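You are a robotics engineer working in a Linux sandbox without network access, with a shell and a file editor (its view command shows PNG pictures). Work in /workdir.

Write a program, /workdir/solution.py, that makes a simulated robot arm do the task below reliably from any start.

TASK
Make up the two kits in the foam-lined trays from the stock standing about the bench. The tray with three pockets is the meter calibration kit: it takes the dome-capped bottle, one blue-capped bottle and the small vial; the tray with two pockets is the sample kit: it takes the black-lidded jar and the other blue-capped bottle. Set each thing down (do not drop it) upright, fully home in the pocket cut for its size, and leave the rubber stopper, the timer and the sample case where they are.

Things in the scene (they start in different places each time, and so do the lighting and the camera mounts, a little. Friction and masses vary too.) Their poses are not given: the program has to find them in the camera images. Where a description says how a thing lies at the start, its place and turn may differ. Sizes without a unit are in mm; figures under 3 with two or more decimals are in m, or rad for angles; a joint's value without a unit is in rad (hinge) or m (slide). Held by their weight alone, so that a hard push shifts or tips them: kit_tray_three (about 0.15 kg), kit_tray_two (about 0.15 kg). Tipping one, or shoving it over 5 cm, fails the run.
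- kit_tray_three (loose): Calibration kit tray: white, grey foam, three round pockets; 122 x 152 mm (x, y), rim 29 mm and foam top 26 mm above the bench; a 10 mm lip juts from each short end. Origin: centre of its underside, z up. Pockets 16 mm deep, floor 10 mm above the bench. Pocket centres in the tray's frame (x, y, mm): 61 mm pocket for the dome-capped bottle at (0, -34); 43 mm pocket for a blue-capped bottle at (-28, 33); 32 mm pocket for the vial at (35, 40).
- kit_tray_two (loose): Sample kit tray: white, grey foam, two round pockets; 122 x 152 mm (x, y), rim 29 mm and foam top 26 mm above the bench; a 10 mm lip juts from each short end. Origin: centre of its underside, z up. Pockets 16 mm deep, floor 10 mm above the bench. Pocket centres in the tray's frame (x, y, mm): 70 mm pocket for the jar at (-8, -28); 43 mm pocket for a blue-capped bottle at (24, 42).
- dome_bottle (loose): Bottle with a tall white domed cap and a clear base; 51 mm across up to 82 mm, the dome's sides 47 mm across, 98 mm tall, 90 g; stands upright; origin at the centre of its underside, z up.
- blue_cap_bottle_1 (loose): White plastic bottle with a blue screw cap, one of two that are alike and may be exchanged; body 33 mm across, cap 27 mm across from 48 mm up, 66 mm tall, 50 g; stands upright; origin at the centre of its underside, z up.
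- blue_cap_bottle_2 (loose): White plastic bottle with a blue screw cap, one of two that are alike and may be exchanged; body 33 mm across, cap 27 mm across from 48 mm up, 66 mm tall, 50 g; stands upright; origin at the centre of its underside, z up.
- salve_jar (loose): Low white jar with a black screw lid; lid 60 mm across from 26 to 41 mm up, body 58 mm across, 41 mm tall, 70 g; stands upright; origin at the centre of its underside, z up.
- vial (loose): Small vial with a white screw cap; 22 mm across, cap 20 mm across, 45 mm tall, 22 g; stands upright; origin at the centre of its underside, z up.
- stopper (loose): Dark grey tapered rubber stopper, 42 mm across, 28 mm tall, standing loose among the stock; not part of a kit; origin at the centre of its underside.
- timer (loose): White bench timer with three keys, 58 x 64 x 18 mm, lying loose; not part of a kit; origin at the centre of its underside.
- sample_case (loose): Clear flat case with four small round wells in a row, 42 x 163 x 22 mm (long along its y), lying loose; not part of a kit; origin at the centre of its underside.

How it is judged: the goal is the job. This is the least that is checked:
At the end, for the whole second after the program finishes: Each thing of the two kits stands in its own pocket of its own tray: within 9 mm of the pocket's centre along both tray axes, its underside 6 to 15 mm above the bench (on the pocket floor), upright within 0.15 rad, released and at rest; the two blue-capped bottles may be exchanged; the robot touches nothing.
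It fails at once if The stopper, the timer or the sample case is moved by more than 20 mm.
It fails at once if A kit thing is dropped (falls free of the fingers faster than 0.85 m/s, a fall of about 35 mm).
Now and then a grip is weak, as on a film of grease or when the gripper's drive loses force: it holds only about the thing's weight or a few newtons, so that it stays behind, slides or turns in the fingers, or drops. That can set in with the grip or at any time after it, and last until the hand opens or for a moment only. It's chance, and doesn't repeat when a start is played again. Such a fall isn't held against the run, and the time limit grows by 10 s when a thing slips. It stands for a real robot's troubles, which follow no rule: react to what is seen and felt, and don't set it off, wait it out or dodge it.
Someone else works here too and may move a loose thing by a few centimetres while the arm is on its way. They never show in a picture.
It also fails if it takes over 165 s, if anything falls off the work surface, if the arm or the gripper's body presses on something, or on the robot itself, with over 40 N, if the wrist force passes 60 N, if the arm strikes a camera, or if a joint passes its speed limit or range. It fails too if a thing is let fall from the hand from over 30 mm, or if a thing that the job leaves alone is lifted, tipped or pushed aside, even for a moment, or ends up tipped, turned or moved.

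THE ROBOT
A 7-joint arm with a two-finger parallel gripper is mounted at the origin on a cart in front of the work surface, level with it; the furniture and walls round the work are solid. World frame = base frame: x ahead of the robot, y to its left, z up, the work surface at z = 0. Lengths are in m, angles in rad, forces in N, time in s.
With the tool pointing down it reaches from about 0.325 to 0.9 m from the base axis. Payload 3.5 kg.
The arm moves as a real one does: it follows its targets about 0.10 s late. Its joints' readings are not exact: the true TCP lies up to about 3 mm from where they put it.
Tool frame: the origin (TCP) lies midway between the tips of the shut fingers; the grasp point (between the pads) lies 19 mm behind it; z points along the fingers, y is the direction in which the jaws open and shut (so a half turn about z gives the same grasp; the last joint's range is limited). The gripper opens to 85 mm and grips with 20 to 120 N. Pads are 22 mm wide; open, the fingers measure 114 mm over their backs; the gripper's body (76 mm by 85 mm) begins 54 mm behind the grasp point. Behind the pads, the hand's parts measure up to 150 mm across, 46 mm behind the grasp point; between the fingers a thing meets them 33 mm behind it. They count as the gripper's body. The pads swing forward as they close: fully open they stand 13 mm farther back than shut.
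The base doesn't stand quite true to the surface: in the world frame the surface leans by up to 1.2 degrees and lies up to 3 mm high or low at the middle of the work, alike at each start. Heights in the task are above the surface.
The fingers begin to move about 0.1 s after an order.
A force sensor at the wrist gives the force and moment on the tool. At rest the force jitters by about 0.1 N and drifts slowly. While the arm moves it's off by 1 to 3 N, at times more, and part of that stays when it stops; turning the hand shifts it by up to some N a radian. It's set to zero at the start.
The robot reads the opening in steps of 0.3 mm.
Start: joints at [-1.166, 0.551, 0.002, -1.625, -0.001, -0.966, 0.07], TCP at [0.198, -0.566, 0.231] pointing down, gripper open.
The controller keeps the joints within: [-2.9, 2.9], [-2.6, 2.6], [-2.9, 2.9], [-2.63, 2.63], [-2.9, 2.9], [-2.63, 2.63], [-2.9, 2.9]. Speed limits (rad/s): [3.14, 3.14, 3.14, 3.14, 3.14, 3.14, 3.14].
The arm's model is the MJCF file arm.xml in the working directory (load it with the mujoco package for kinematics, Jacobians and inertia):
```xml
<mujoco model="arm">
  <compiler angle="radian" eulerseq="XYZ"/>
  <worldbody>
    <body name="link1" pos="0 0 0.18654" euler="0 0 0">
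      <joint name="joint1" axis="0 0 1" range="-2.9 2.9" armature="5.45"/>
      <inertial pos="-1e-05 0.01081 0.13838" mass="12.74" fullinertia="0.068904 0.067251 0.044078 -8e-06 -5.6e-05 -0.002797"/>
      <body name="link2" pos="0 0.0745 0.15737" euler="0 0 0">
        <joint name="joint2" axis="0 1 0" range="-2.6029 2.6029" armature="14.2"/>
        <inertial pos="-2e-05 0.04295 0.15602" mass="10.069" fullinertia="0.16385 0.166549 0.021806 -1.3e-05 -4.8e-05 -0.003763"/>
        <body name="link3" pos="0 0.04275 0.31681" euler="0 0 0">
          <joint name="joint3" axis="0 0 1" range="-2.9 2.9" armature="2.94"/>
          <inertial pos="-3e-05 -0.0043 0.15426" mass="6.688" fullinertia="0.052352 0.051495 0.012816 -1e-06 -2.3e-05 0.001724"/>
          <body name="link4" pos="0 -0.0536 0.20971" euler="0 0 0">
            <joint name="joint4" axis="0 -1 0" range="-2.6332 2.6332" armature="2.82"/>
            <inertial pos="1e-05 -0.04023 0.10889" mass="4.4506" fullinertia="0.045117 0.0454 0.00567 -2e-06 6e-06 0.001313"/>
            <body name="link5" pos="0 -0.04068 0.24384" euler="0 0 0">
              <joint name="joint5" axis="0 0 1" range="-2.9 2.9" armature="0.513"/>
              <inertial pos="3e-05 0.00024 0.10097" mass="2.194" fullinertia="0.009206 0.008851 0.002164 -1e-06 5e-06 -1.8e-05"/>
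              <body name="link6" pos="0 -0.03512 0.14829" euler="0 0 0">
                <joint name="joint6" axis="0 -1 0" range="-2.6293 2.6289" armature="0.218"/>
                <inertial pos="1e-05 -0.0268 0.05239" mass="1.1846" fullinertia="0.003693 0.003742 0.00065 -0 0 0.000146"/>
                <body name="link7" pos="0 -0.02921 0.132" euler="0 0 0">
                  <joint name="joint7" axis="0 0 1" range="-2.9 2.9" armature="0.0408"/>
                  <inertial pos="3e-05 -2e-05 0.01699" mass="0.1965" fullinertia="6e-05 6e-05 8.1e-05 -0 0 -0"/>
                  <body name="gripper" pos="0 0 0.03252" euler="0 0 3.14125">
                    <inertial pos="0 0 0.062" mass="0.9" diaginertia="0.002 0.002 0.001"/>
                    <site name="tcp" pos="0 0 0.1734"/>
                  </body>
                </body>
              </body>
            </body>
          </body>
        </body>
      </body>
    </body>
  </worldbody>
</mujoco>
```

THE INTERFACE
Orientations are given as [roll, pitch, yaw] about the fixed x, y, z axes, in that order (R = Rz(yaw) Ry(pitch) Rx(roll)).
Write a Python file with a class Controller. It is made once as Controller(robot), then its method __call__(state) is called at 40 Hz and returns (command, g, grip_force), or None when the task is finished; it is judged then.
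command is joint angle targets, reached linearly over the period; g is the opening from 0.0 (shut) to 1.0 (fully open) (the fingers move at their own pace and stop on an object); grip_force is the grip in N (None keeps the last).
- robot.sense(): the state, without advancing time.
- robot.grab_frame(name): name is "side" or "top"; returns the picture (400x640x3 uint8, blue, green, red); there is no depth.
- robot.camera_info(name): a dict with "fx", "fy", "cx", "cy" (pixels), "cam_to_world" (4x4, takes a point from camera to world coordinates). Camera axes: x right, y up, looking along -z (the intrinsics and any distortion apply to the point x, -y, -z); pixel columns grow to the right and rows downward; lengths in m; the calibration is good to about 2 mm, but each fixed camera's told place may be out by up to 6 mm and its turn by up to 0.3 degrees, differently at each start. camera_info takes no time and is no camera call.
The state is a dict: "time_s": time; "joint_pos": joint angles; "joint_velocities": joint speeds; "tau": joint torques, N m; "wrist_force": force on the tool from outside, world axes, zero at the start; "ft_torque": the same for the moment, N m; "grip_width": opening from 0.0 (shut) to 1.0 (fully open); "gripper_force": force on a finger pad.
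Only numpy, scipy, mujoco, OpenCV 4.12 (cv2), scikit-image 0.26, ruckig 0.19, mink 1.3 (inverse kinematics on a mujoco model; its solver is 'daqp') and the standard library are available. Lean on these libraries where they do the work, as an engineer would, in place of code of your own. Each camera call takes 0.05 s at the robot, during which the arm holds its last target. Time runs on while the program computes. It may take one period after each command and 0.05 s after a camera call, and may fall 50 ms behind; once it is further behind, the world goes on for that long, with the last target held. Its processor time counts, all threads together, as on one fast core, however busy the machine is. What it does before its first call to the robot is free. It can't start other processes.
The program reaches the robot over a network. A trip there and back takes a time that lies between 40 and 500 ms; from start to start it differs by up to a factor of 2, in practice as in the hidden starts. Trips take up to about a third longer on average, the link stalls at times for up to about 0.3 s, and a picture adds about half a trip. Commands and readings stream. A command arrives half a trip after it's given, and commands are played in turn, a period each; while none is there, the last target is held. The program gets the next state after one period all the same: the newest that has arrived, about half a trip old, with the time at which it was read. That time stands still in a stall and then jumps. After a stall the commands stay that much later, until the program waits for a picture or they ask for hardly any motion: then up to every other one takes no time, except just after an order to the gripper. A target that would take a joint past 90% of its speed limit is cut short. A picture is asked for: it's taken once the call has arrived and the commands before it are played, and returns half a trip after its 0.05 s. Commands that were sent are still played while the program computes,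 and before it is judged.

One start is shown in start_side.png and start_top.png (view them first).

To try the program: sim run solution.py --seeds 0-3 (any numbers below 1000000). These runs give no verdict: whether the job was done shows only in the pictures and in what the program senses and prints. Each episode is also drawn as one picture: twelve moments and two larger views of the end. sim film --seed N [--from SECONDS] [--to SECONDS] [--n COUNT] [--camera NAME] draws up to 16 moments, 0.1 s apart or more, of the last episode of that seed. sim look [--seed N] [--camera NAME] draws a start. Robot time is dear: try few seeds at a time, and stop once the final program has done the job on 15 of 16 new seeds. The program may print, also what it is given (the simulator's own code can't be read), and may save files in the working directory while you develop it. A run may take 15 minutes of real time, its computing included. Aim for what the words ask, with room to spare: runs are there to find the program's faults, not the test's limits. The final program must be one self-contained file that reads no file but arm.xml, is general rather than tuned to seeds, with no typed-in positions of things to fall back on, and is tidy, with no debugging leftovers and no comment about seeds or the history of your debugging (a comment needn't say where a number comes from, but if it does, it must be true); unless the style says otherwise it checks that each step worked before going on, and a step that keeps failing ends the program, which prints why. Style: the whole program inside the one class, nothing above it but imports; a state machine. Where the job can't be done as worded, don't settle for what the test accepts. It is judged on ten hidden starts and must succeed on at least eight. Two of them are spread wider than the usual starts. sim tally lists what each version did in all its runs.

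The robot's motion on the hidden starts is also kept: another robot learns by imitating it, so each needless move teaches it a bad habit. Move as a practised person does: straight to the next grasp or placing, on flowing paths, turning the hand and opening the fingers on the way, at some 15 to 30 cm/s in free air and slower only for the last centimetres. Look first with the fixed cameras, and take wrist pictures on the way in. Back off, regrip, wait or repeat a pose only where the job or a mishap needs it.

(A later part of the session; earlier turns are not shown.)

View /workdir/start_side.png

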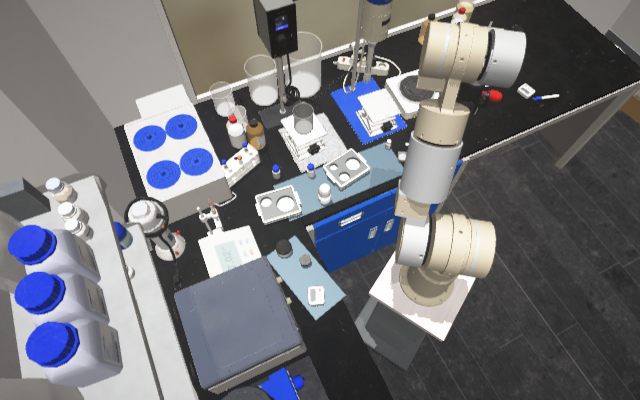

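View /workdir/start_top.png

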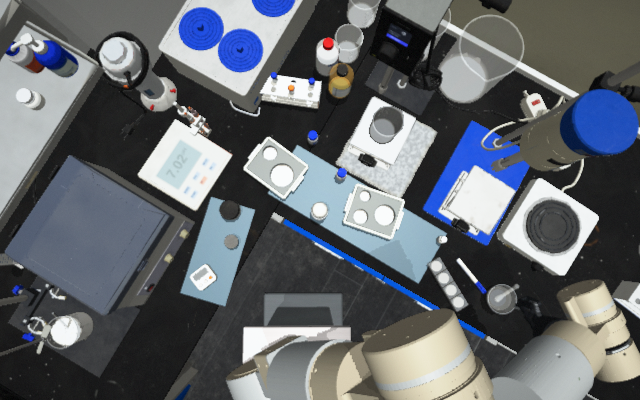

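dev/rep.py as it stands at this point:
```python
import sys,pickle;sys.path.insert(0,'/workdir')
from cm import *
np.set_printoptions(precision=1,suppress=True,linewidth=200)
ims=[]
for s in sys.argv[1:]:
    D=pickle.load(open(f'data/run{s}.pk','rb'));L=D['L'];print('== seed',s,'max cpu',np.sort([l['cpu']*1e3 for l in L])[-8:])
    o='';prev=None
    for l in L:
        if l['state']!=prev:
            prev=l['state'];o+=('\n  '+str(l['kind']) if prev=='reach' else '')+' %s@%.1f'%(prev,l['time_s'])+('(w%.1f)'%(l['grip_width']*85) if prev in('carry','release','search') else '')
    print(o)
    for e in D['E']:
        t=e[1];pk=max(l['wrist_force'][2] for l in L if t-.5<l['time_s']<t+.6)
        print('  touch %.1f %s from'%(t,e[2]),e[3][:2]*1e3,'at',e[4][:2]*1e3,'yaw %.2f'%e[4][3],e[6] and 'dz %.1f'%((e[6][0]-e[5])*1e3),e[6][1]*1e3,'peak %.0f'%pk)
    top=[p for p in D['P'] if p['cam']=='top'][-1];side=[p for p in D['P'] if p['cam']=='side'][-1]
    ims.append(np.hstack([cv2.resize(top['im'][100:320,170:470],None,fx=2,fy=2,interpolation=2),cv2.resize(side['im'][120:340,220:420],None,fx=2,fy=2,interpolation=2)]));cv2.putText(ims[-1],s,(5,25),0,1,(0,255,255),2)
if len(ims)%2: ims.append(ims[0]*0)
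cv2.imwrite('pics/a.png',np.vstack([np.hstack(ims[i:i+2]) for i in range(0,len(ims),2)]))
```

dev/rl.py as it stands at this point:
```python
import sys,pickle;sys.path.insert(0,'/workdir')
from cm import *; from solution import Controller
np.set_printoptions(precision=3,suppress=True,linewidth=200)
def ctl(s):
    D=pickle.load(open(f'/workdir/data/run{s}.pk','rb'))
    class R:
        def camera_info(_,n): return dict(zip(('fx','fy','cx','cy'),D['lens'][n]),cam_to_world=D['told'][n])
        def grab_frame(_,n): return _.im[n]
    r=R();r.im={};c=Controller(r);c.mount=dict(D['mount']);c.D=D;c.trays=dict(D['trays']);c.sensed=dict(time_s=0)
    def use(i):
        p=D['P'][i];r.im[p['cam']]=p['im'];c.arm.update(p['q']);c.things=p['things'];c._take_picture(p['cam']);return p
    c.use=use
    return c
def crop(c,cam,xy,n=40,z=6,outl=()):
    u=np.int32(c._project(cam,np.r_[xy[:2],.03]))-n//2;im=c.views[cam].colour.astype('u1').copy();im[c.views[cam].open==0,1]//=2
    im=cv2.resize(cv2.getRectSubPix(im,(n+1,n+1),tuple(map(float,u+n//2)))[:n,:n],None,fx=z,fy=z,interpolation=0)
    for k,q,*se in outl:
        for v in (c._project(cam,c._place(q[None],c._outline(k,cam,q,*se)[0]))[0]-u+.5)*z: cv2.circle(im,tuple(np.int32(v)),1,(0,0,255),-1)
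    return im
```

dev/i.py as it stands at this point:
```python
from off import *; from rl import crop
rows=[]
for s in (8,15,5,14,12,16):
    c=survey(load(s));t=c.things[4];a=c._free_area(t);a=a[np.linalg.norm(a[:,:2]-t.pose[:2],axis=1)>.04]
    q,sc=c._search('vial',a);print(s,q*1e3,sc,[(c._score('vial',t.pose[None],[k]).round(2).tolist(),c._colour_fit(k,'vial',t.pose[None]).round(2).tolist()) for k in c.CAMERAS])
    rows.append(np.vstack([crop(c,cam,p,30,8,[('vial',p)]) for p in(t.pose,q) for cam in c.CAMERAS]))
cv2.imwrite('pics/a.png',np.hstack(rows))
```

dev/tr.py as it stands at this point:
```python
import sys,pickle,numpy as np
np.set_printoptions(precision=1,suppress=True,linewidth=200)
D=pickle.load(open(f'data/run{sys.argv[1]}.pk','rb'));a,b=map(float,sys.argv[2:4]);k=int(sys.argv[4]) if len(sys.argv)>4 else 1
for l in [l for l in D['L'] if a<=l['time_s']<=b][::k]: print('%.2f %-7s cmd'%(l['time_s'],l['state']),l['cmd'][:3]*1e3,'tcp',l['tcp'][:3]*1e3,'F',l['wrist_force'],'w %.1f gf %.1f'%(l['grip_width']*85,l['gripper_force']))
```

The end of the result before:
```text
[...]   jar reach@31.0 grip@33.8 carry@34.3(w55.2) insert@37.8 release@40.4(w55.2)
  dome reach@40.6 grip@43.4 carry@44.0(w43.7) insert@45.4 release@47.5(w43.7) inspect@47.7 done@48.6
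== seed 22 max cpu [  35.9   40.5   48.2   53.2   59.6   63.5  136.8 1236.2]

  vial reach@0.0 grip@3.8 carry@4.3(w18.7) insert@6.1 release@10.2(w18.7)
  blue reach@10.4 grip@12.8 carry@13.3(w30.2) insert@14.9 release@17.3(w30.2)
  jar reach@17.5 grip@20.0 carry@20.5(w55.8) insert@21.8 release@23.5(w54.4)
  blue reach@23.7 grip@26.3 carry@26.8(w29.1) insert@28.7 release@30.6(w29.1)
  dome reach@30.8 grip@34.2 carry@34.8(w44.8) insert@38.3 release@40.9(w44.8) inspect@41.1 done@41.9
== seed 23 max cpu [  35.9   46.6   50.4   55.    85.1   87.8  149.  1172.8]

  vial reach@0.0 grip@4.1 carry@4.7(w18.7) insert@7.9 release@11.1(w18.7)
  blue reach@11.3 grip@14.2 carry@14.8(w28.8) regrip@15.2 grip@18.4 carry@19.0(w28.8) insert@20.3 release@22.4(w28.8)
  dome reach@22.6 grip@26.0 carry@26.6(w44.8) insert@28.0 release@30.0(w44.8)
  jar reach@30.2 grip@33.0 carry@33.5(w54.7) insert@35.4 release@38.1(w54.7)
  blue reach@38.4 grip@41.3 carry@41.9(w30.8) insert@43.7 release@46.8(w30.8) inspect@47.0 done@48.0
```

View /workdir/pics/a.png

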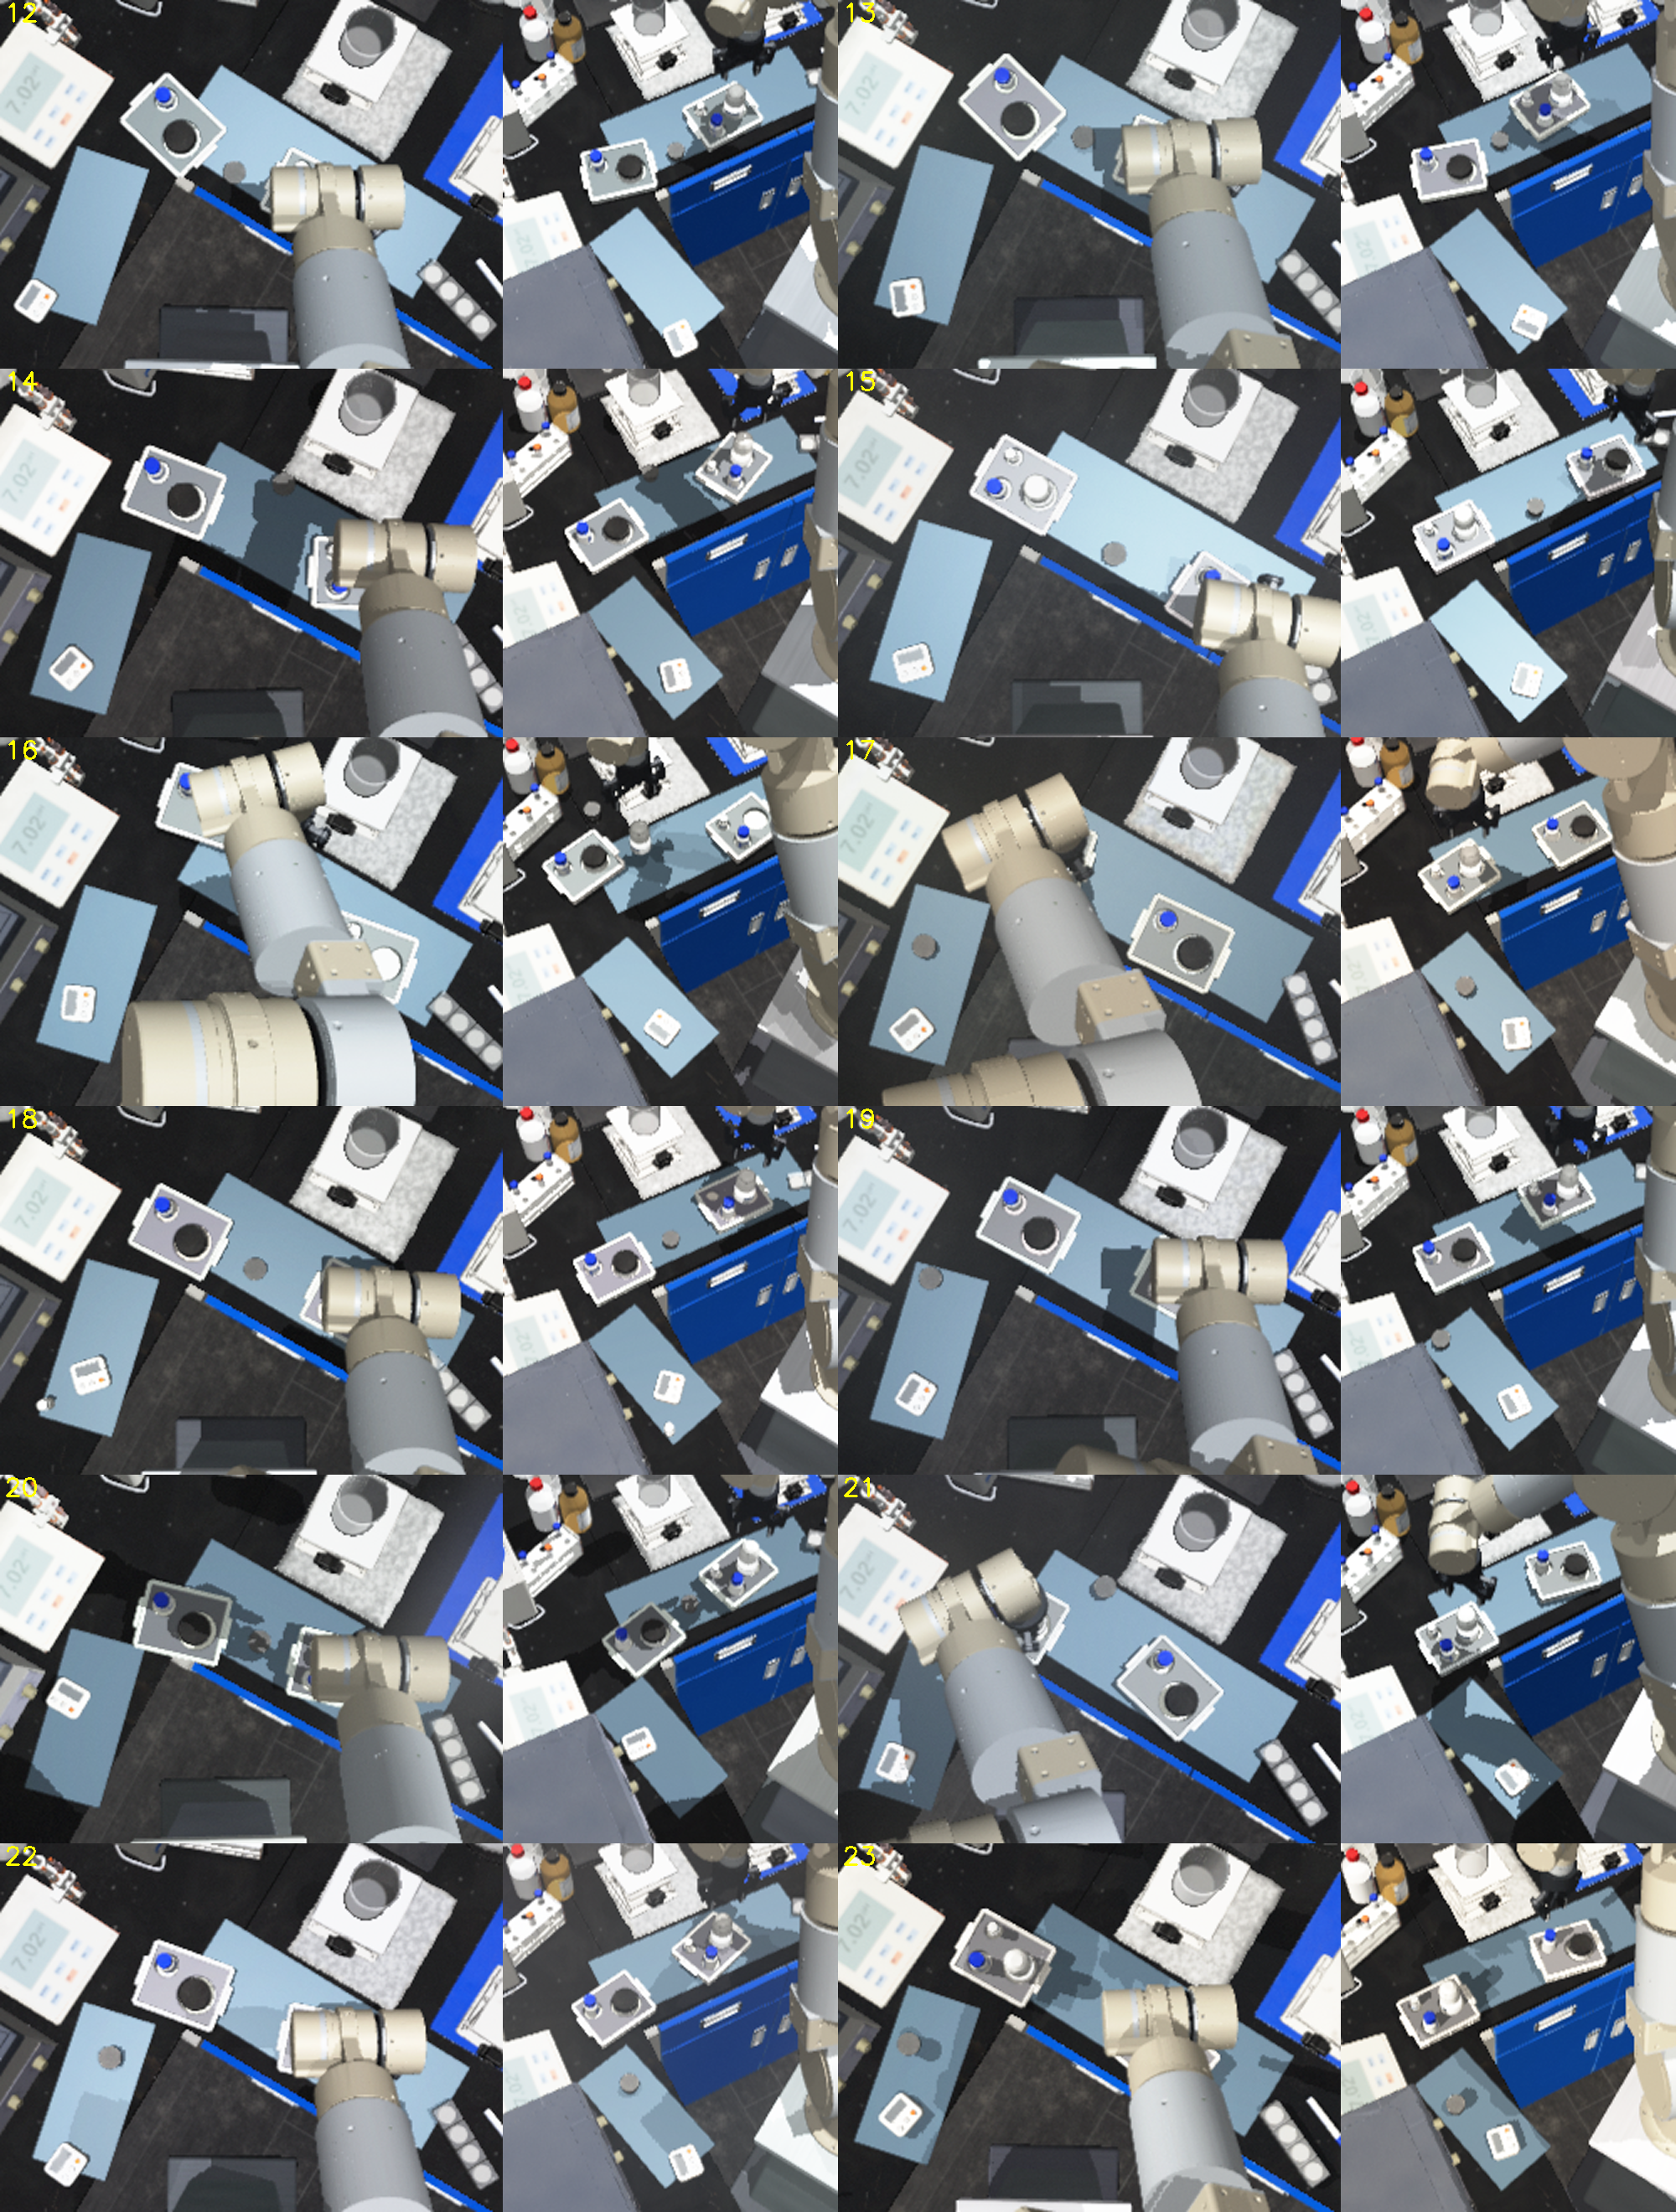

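```bash
cd /workdir; python dev/rep.py 16 18 19 22 | grep touch; cat > dev/i.py <<'E'
from rl import *
c=ctl(16);rows=[]
for i in range(len(c.D['P'])):
    p=c.use(i);cam=p['cam']
    if i<2: continue
    q=p['things'][2].pose
    print(i,cam,'%.1f'%p['t'],q[:2],'view %.2f'%c._in_view('dome',q,[cam]),c._best('dome',c._grid(q,.003,.0015),[cam])[1],c._best('dome',c._grid(q,.003,.0015),[cam],sharp=True)[1],c._best('dome',c._grid(q,.03,.002),[cam],sharp=True),c._best('dome',c._grid(q,.03,.002),[cam]))
    rows.append(crop(c,cam,q,50,5,[('dome',q)]))
r1=np.hstack(rows[:7])
c=ctl(18);rows=[]
for i in range(len(c.D['P'])):
    p=c.use(i);cam=p['cam']
    if i<2: continue
    q=p['trays']['calibration'];print(i,cam,'%.1f'%p['t'],p['state'],q,p['things'][4].pose,c._score('calibration',q[None],[cam]),c._in_view('calibration',q,[cam]))
    rows.append(crop(c,cam,p['things'][4].pose,50,5,[('vial',p['things'][4].pose)]) if i==5 else crop(c,cam,q,62,4,[('calibration',q)]))
rows=[cv2.resize(r,(250,250)) for r in rows]
cv2.imwrite('pics/a.png',np.vstack([r1,np.hstack(rows[:7])]))
E
python dev/i.py
```

View /workdir/pics/a.png

```text
  touch 9.0 blue from [ 385.2 -445.2] at [ 388.3 -215. ] yaw -0.94 dz 1.1 [-8.4  8. ] peak 16
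  touch 16.4 vial from [474.  -33.5] at [ 449.8 -230.4] yaw -0.72 dz -0.1 [-9.5 -1. ] peak 14
  touch 24.9 jar from [430.3 177.7] at [661.8  11.9] yaw -0.76 dz -1.3 [0.1 2.5] peak 11
  touch 34.8 blue from [568.9 122.3] at [714.6  67.8] yaw 0.13 dz 1.4 [-1.4  2. ] peak 18
  touch 9.2 blue from [ 414.3 -398. ] at [ 436.  -182.7] yaw -1.02 dz 0.8 [-7.1  4. ] peak 15
  touch 18.4 blue from [705.2 -88.3] at [624.5 111.9] yaw -1.02 dz 0.9 [-1.9  2.9] peak 19
  touch 25.6 jar from [460.3 203.5] at [563.7  64.7] yaw -0.05 dz -0.0 [-3.7 12.7] peak 14
  touch 34.0 vial from [270.8 331.1] at [ 494.4 -207.4] yaw 2.20 dz 13.8 [ 8.7 -2. ] peak 12
  touch 36.0 vial from [270.8 331.1] at [ 499.9 -212.6] yaw 2.20 dz 17.0 [ 0.9 -4.6] peak 13
  touch 37.1 vial from [270.8 331.1] at [ 499.2 -209.1] yaw 2.20 dz 16.7 [ 6.3 -4.5] peak 13
  touch 38.2 vial from [270.8 331.1] at [ 496.3 -207.1] yaw 2.20 dz 13.9 [  3.9 -10. ] peak 21
  touch 39.1 vial from [270.8 331.1] at [ 495.1 -203.8] yaw 2.20 dz 13.2 [-62.2 -18.6] peak 4
  touch 45.3 vial from [270.8 331.1] at [270.8 331.1] yaw 1.59 dz -0.2 [-7.8 -4.5] peak 19
  touch 55.9 dome from [627.2 -76.3] at [ 427.9 -255. ] yaw 1.77 dz 1.6 [10.1 -3.8] peak 22
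  touch 9.9 jar from [ 394.3 -355.7] at [578.   31.6] yaw -1.34 dz -0.0 [-16.6  -9.3] peak 12
  touch 18.3 blue from [471.2 -22.8] at [471.2 -22.8] yaw -0.10 dz 0.0 [0. 0.] peak 0
  touch 23.9 blue from [471.2 -22.8] at [ 478.4 -182. ] yaw -0.72 dz -0.1 [-3.4 -4.2] peak 21
  touch 35.7 blue from [681.7 -60.9] at [639.7  77.6] yaw -0.05 dz -6.0 [0. 0.] peak 1
  touch 43.6 vial from [499.7 111.2] at [ 536.7 -207. ] yaw -1.15 dz -0.2 [ 0.4 -2.6] peak 11
  touch 50.8 dome from [ 585.5 -122. ] at [ 469.7 -254.1] yaw -1.12 dz 1.0 [-0.4 -6. ] peak 16
  touch 10.2 vial from [ 324.3 -341.7] at [ 507.  -152.7] yaw -1.21 dz -0.8 [-8.2  0.4] peak 19
  touch 17.3 blue from [563.5 -76.8] at [ 443.8 -147.6] yaw -1.02 dz 1.2 [-4.4  1.3] peak 20
  touch 23.5 jar from [485.2 -50. ] at [552.6  50.8] yaw -1.31 dz 8.4 [15.9  0.5] peak 27
  touch 30.6 blue from [694.8 -43.2] at [606.1 106.1] yaw 0.11 dz 1.2 [-11.2   6.1] peak 19
  touch 40.9 dome from [345.4 277.5] at [ 458.5 -218.7] yaw -0.70 dz -0.3 [-3.7 -4.4] peak 24
2 side 2.7 [ 0.585 -0.079] view 1.00 0.6224569082260132 0.5974039435386658 (array([ 0.585, -0.079,  0.   ]), np.float64(0.5974039435386658)) (array([ 0.585, -0.077,  0.   ]), np.float64(0.6134117841720581))
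3 side 10.8 [ 0.585 -0.079] view 0.65 0.04373356590376181 0.025959285085692126 (array([ 0.615, -0.101,  0.   ]), np.float64(0.5346660017967224)) (array([ 0.595, -0.073,  0.   ]), np.float64(0.3643226946137615))
4 side 18.7 [ 0.585 -0.079] view 0.28 -0.13168065880353633 0.01828980524666034 (array([ 0.603, -0.079,  0.   ]), np.float64(0.4619653121783183)) (array([ 0.603, -0.077,  0.   ]), np.float64(0.25753272840609914))
5 side 26.3 [ 0.585 -0.079] view 0.72 0.4062028451897632 0.02655738044059139 (array([ 0.615, -0.097,  0.   ]), np.float64(0.5485152172260597)) (array([ 0.597, -0.073,  0.   ]), np.float64(0.6149293065071106))
6 side 36.4 [ 0.605 -0.084] view 1.00 0.3267827033996582 0.5350385075908596 (array([ 0.615, -0.098,  0.   ]), np.float64(0.6387636942021986)) (array([ 0.623, -0.102,  0.   ]), np.float64(0.4359994615827288))
7 top 39.9 [ 0.616 -0.099] view 0.00 0.0 0.0 (array([ 0.586, -0.129,  0.   ]), np.float64(0.0)) (array([ 0.586, -0.129,  0.   ]), np.float64(0.0))
8 side 39.9 [ 0.616 -0.099] view 1.00 0.33087608218193054 0.41302743554115295 (array([ 0.598, -0.087,  0.   ]), np.float64(0.5320369005203247)) (array([ 0.598, -0.087,  0.   ]), np.float64(0.49559497833251953))
2 side 3.1 reach [ 0.444 -0.225  5.774] [0.271 0.331 0.   ] [0.876] 1.0
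3 side 11.7 reach [ 0.444 -0.225  5.774] [0.271 0.331 0.   ] [0.689] 0.6052631578947368
4 side 19.9 reach [ 0.444 -0.225  5.774] [0.271 0.331 0.   ] [0.] 0.0
5 side 27.7 reach [ 0.444 -0.225  5.774] [0.271 0.331 0.   ] [0.] 0.0
6 side 34.0 insert [ 0.444 -0.225  5.774] [0.271 0.331 0.   ] [0.453] 0.868421052631579
7 side 36.0 insert [ 0.45  -0.231  5.784] [0.271 0.331 0.   ] [0.766] 0.881578947368421
8 top 46.6 search [ 0.45  -0.231  5.784] [0.271 0.331 0.   ] [-0.024] 1.0
9 side 46.6 search [ 0.45  -0.231  5.784] [0.271 0.331 0.   ] [0.232] 0.9802631578947368
10 side 49.5 reach [ 0.444 -0.225  5.78 ] [ 0.494 -0.207  0.   ] [0.862] 0.875
11 top 57.0 inspect [ 0.444 -0.225  5.78 ] [ 0.494 -0.207  0.   ] [0.242] 0.23684210526315788
12 side 57.0 inspect [ 0.444 -0.225  5.78 ] [ 0.494 -0.207  0.   ] [0.668] 1.0
```

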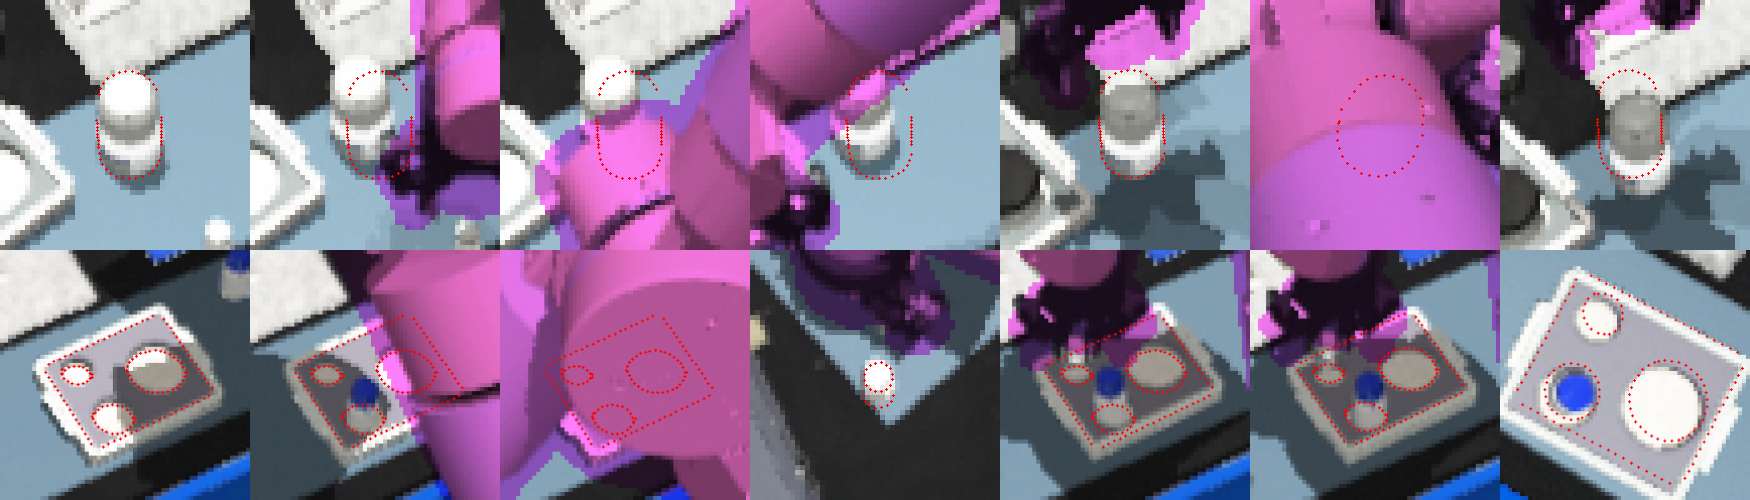

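```bash
cd /workdir; cat > dev/i.py <<'E'
from rl import *
c=ctl(18);q=c.D['P'][2]['trays']['calibration'];rows=[]
for i in(2,6,7,10):
    p=c.use(i);im=crop(c,'side',q,60,8,[('calibration',q)]);rows.append(np.uint8(255*(im/255.)**.7))
cv2.imwrite('pics/a.png',np.hstack(rows))
E
python dev/i.py; python dev/tr.py 18 29.4 30.2 4; python dev/tr.py 18 32.9 34.3 3;python dev/tr.py 18 35.7 39.4 8; python dev/tr.py 19 30 36 16
```

View /workdir/pics/a.png

```text
29.41 grip    cmd [270.8 331.1  18.6] tcp [270.7 331.8  18. ] F [ 1.4 -1.1 -0.3] w 48.1 gf 0.0
29.51 grip    cmd [270.8 331.1  18.6] tcp [270.6 331.7  18.1] F [ 1.  -0.6 -0.3] w 33.2 gf 0.0
29.61 grip    cmd [270.8 331.1  18.6] tcp [270.8 331.6  18.5] F [ 0.6 -1.2  8.9] w 19.0 gf 32.7
29.69 carry   cmd [270.8 331.1  20.4] tcp [270.8 331.5  18.5] F [ 1.  -0.4  1.6] w 19.0 gf 29.5
29.81 carry   cmd [270.8 331.1  28.6] tcp [270.8 331.3  18.6] F [ 0.9 -0.7  0.3] w 19.0 gf 29.3
29.91 carry   cmd [271.4 330.7  41.9] tcp [270.5 331.4  18.9] F [ 0.7 -0.6 -0.3] w 19.0 gf 29.3
30.01 carry   cmd [275.1 327.8  52.8] tcp [270.1 330.7  21.6] F [ 1.8 -0.4 -1.1] w 19.0 gf 29.3
30.11 carry   cmd [283.3 321.4  62.2] tcp [270.  330.2  31.1] F [ 0.9 -1.1 -1.4] w 19.0 gf 29.3
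30.20 carry   cmd [294.7 312.1  69.7] tcp [271.8 330.2  43.7] F [1.1 0.  0.4] w 19.0 gf 29.3
32.91 insert  cmd [ 494.4 -207.4   57.2] tcp [ 493.3 -206.9   69.7] F [ 0.8 -1.2 -0.3] w 19.0 gf 29.3
32.98 insert  cmd [ 494.4 -207.4   56.2] tcp [ 493.2 -207.3   64.9] F [ 1.5 -0.6 -0.6] w 19.0 gf 29.3
33.06 insert  cmd [ 494.4 -207.4   55.2] tcp [ 493.7 -206.5   60.9] F [ 1.2 -0.4 -0.1] w 19.0 gf 29.3
33.12 insert  cmd [ 494.4 -207.4   54.3] tcp [ 493.9 -206.2   58.6] F [ 1.2 -0.1 -0.8] w 19.0 gf 29.3
33.21 insert  cmd [ 494.4 -207.4   53.3] tcp [ 494.2 -206.5   57.2] F [ 1.3 -0.3 -0.3] w 19.0 gf 29.3
33.28 insert  cmd [ 494.4 -207.4   52.3] tcp [ 494.6 -206.8   56.7] F [ 1.6 -0.3 -0. ] w 19.0 gf 29.3
33.36 insert  cmd [ 494.4 -207.4   51.3] tcp [ 494.9 -207.2   56. ] F [ 1.  -0.4 -0.1] w 19.0 gf 29.3
33.43 insert  cmd [ 494.4 -207.4   50.9] tcp [ 495.1 -207.4   55.1] F [ 0.8 -0.5 -0.1] w 19.0 gf 29.3
33.50 insert  cmd [ 494.4 -207.4   50.6] tcp [ 495.2 -207.6   54.2] F [ 1.5 -0.3 -0. ] w 19.0 gf 29.3
33.58 insert  cmd [ 494.4 -207.4   50.1] tcp [ 494.9 -207.5   52.9] F [ 1.5 -0.  -0.6] w 19.0 gf 29.3
33.66 insert  cmd [ 494.4 -207.4   49.4] tcp [ 494.6 -207.5   51.8] F [ 1.2 -0.3 -0.6] w 19.0 gf 29.3
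33.73 insert  cmd [ 494.4 -207.4   48.4] tcp [ 494.4 -207.4   51. ] F [ 1.2 -0.2 -0.2] w 19.0 gf 29.3
33.80 insert  cmd [ 494.4 -207.4   47.4] tcp [ 494.3 -207.3   50.7] F [ 1.3 -0.5 -0.1] w 19.0 gf 29.3
33.88 insert  cmd [ 494.4 -207.4   46.6] tcp [ 494.5 -207.4   50.4] F [ 1.  -0.1  1.6] w 19.0 gf 29.5
33.96 insert  cmd [ 494.4 -207.4   50.3] tcp [ 494.6 -207.4   50.1] F [0.2 0.6 6.5] w 19.0 gf 30.0
35.72 insert  cmd [ 499.9 -212.6   52.3] tcp [ 500.3 -212.5   56.2] F [ 1.3 -0.3  0. ] w 19.0 gf 29.3
35.90 insert  cmd [ 499.9 -212.6   53.6] tcp [ 500.1 -212.4   53.6] F [0.9 0.1 3.9] w 19.0 gf 29.8
36.39 insert  cmd [ 499.8 -212.    55.1] tcp [ 500.3 -213.    53.6] F [ 1.2 -0.7  3.1] w 19.0 gf 29.7
36.59 insert  cmd [ 499.2 -209.1   55.3] tcp [ 499.7 -212.4   53.7] F [ 1.5 -0.4  0.5] w 19.0 gf 29.4
36.79 insert  cmd [ 499.2 -209.1   52.7] tcp [ 498.3 -209.9   55.5] F [ 0.8 -0.3  0.3] w 19.0 gf 29.3
36.98 insert  cmd [ 499.2 -209.1   50.6] tcp [ 499.8 -208.7   54.3] F [ 1.4 -0.1  0.1] w 19.0 gf 29.3
37.17 insert  cmd [ 499.2 -209.1   54. ] tcp [ 500.  -209.    52.3] F [-0.1  1.5 12.2] w 19.0 gf 30.6
37.38 insert  cmd [ 496.3 -207.1   55.3] tcp [ 499.8 -209.3   53.3] F [ 0.8 -0.4  3.1] w 19.0 gf 29.6
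37.59 insert  cmd [ 496.3 -207.1   53.1] tcp [ 496.5 -207.6   54.8] F [ 1.  -0.1  0.2] w 19.0 gf 29.3
37.78 insert  cmd [ 496.3 -207.1   50.8] tcp [ 496.6 -206.8   54.6] F [ 1.  -0.5 -0. ] w 19.0 gf 29.3
37.99 insert  cmd [ 496.3 -207.1   48.4] tcp [ 496.3 -207.1   51.5] F [ 1.  -0.3 -0.5] w 19.0 gf 29.3
38.19 insert  cmd [ 496.3 -207.1   50.6] tcp [ 496.7 -207.4   50.1] F [-1.1  1.7 12.7] w 19.0 gf 30.7
38.39 insert  cmd [ 495.2 -204.2   52.5] tcp [ 496.9 -207.6   50.3] F [-0.   0.2  6.6] w 19.0 gf 30.0
38.58 insert  cmd [ 495.1 -203.8   50.9] tcp [ 495.8 -206.1   51.3] F [ 1.  -0.6 -0.7] w 19.0 gf 29.3
38.78 insert  cmd [ 495.1 -203.8   48.3] tcp [ 495.  -203.8   52.1] F [ 1.4 -0.8  0.1] w 19.0 gf 29.3
38.99 insert  cmd [ 495.1 -203.8   49.8] tcp [ 494.9 -203.9   49.5] F [-0.  -0.6  3.3] w 19.0 gf 29.7
39.19 insert  cmd [ 496.2 -203.5   51.6] tcp [ 494.5 -203.7   47.3] F [ 0.2 -0.5 -0.7] w 19.0 gf 29.4
39.38 put_back cmd [ 498.4 -202.8   52.3] tcp [ 495.2 -203.5   50.2] F [ 1.4 -0.8 -0.2] w 19.0 gf 29.4
30.00 carry   cmd [639.7  77.6  86.2] tcp [639.5  77.3  55. ] F [ 0.   0.1 -0.7] w 31.6 gf 7.8
30.41 carry   cmd [639.7  77.6 104.3] tcp [641.6  77.9 106.8] F [-0.9  0.5 -0.3] w 31.6 gf 7.7
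30.81 insert  cmd [639.7  77.6  85.2] tcp [638.4  77.5  94.1] F [-0.  -0.3 -0.6] w 31.6 gf 7.7
31.21 insert  cmd [639.7  77.6  80. ] tcp [640.   77.7  84.2] F [-0.1  0.4 -0.2] w 31.6 gf 7.7
31.61 insert  cmd [639.7  77.6  74.8] tcp [639.8  77.6  78.7] F [-0.   0.3 -0.9] w 31.6 gf 7.7
32.01 insert  cmd [639.7  77.6  69.6] tcp [639.8  77.6  73.5] F [ 0.2  0.6 -0.5] w 31.6 gf 7.7
32.41 insert  cmd [639.7  77.6  64.4] tcp [639.7  77.6  68.3] F [-0.  -0.1 -0.6] w 31.6 gf 7.7
32.81 insert  cmd [639.7  77.6  59.2] tcp [639.7  77.7  63.1] F [-0.2  0.  -0.5] w 31.6 gf 7.7
33.21 insert  cmd [639.7  77.6  54. ] tcp [639.7  77.9  57.9] F [-0.2  0.1 -0.8] w 31.6 gf 7.7
33.61 insert  cmd [639.7  77.6  48.8] tcp [639.7  77.7  52.7] F [ 0.1  0.2 -0.4] w 31.6 gf 7.7
34.01 insert  cmd [639.7  77.6  43.6] tcp [639.8  77.6  47.5] F [-0.  -0.4 -0.6] w 31.6 gf 7.7
34.40 insert  cmd [639.7  77.6  38.4] tcp [639.8  77.6  42.4] F [ 0.2 -0.1 -0.5] w 31.6 gf 7.7
34.80 insert  cmd [639.7  77.6  33.2] tcp [639.8  77.6  37.2] F [-0.  -0.1 -0.6] w 31.6 gf 7.7
35.20 insert  cmd [639.7  77.6  30. ] tcp [639.8  77.5  32.3] F [-0.   0.5  1. ] w 31.6 gf 9.2
35.61 insert  cmd [639.7  77.6  27.6] tcp [639.6  77.   29. ] F [-0.  -0.1  0.6] w 31.9 gf 7.8
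```

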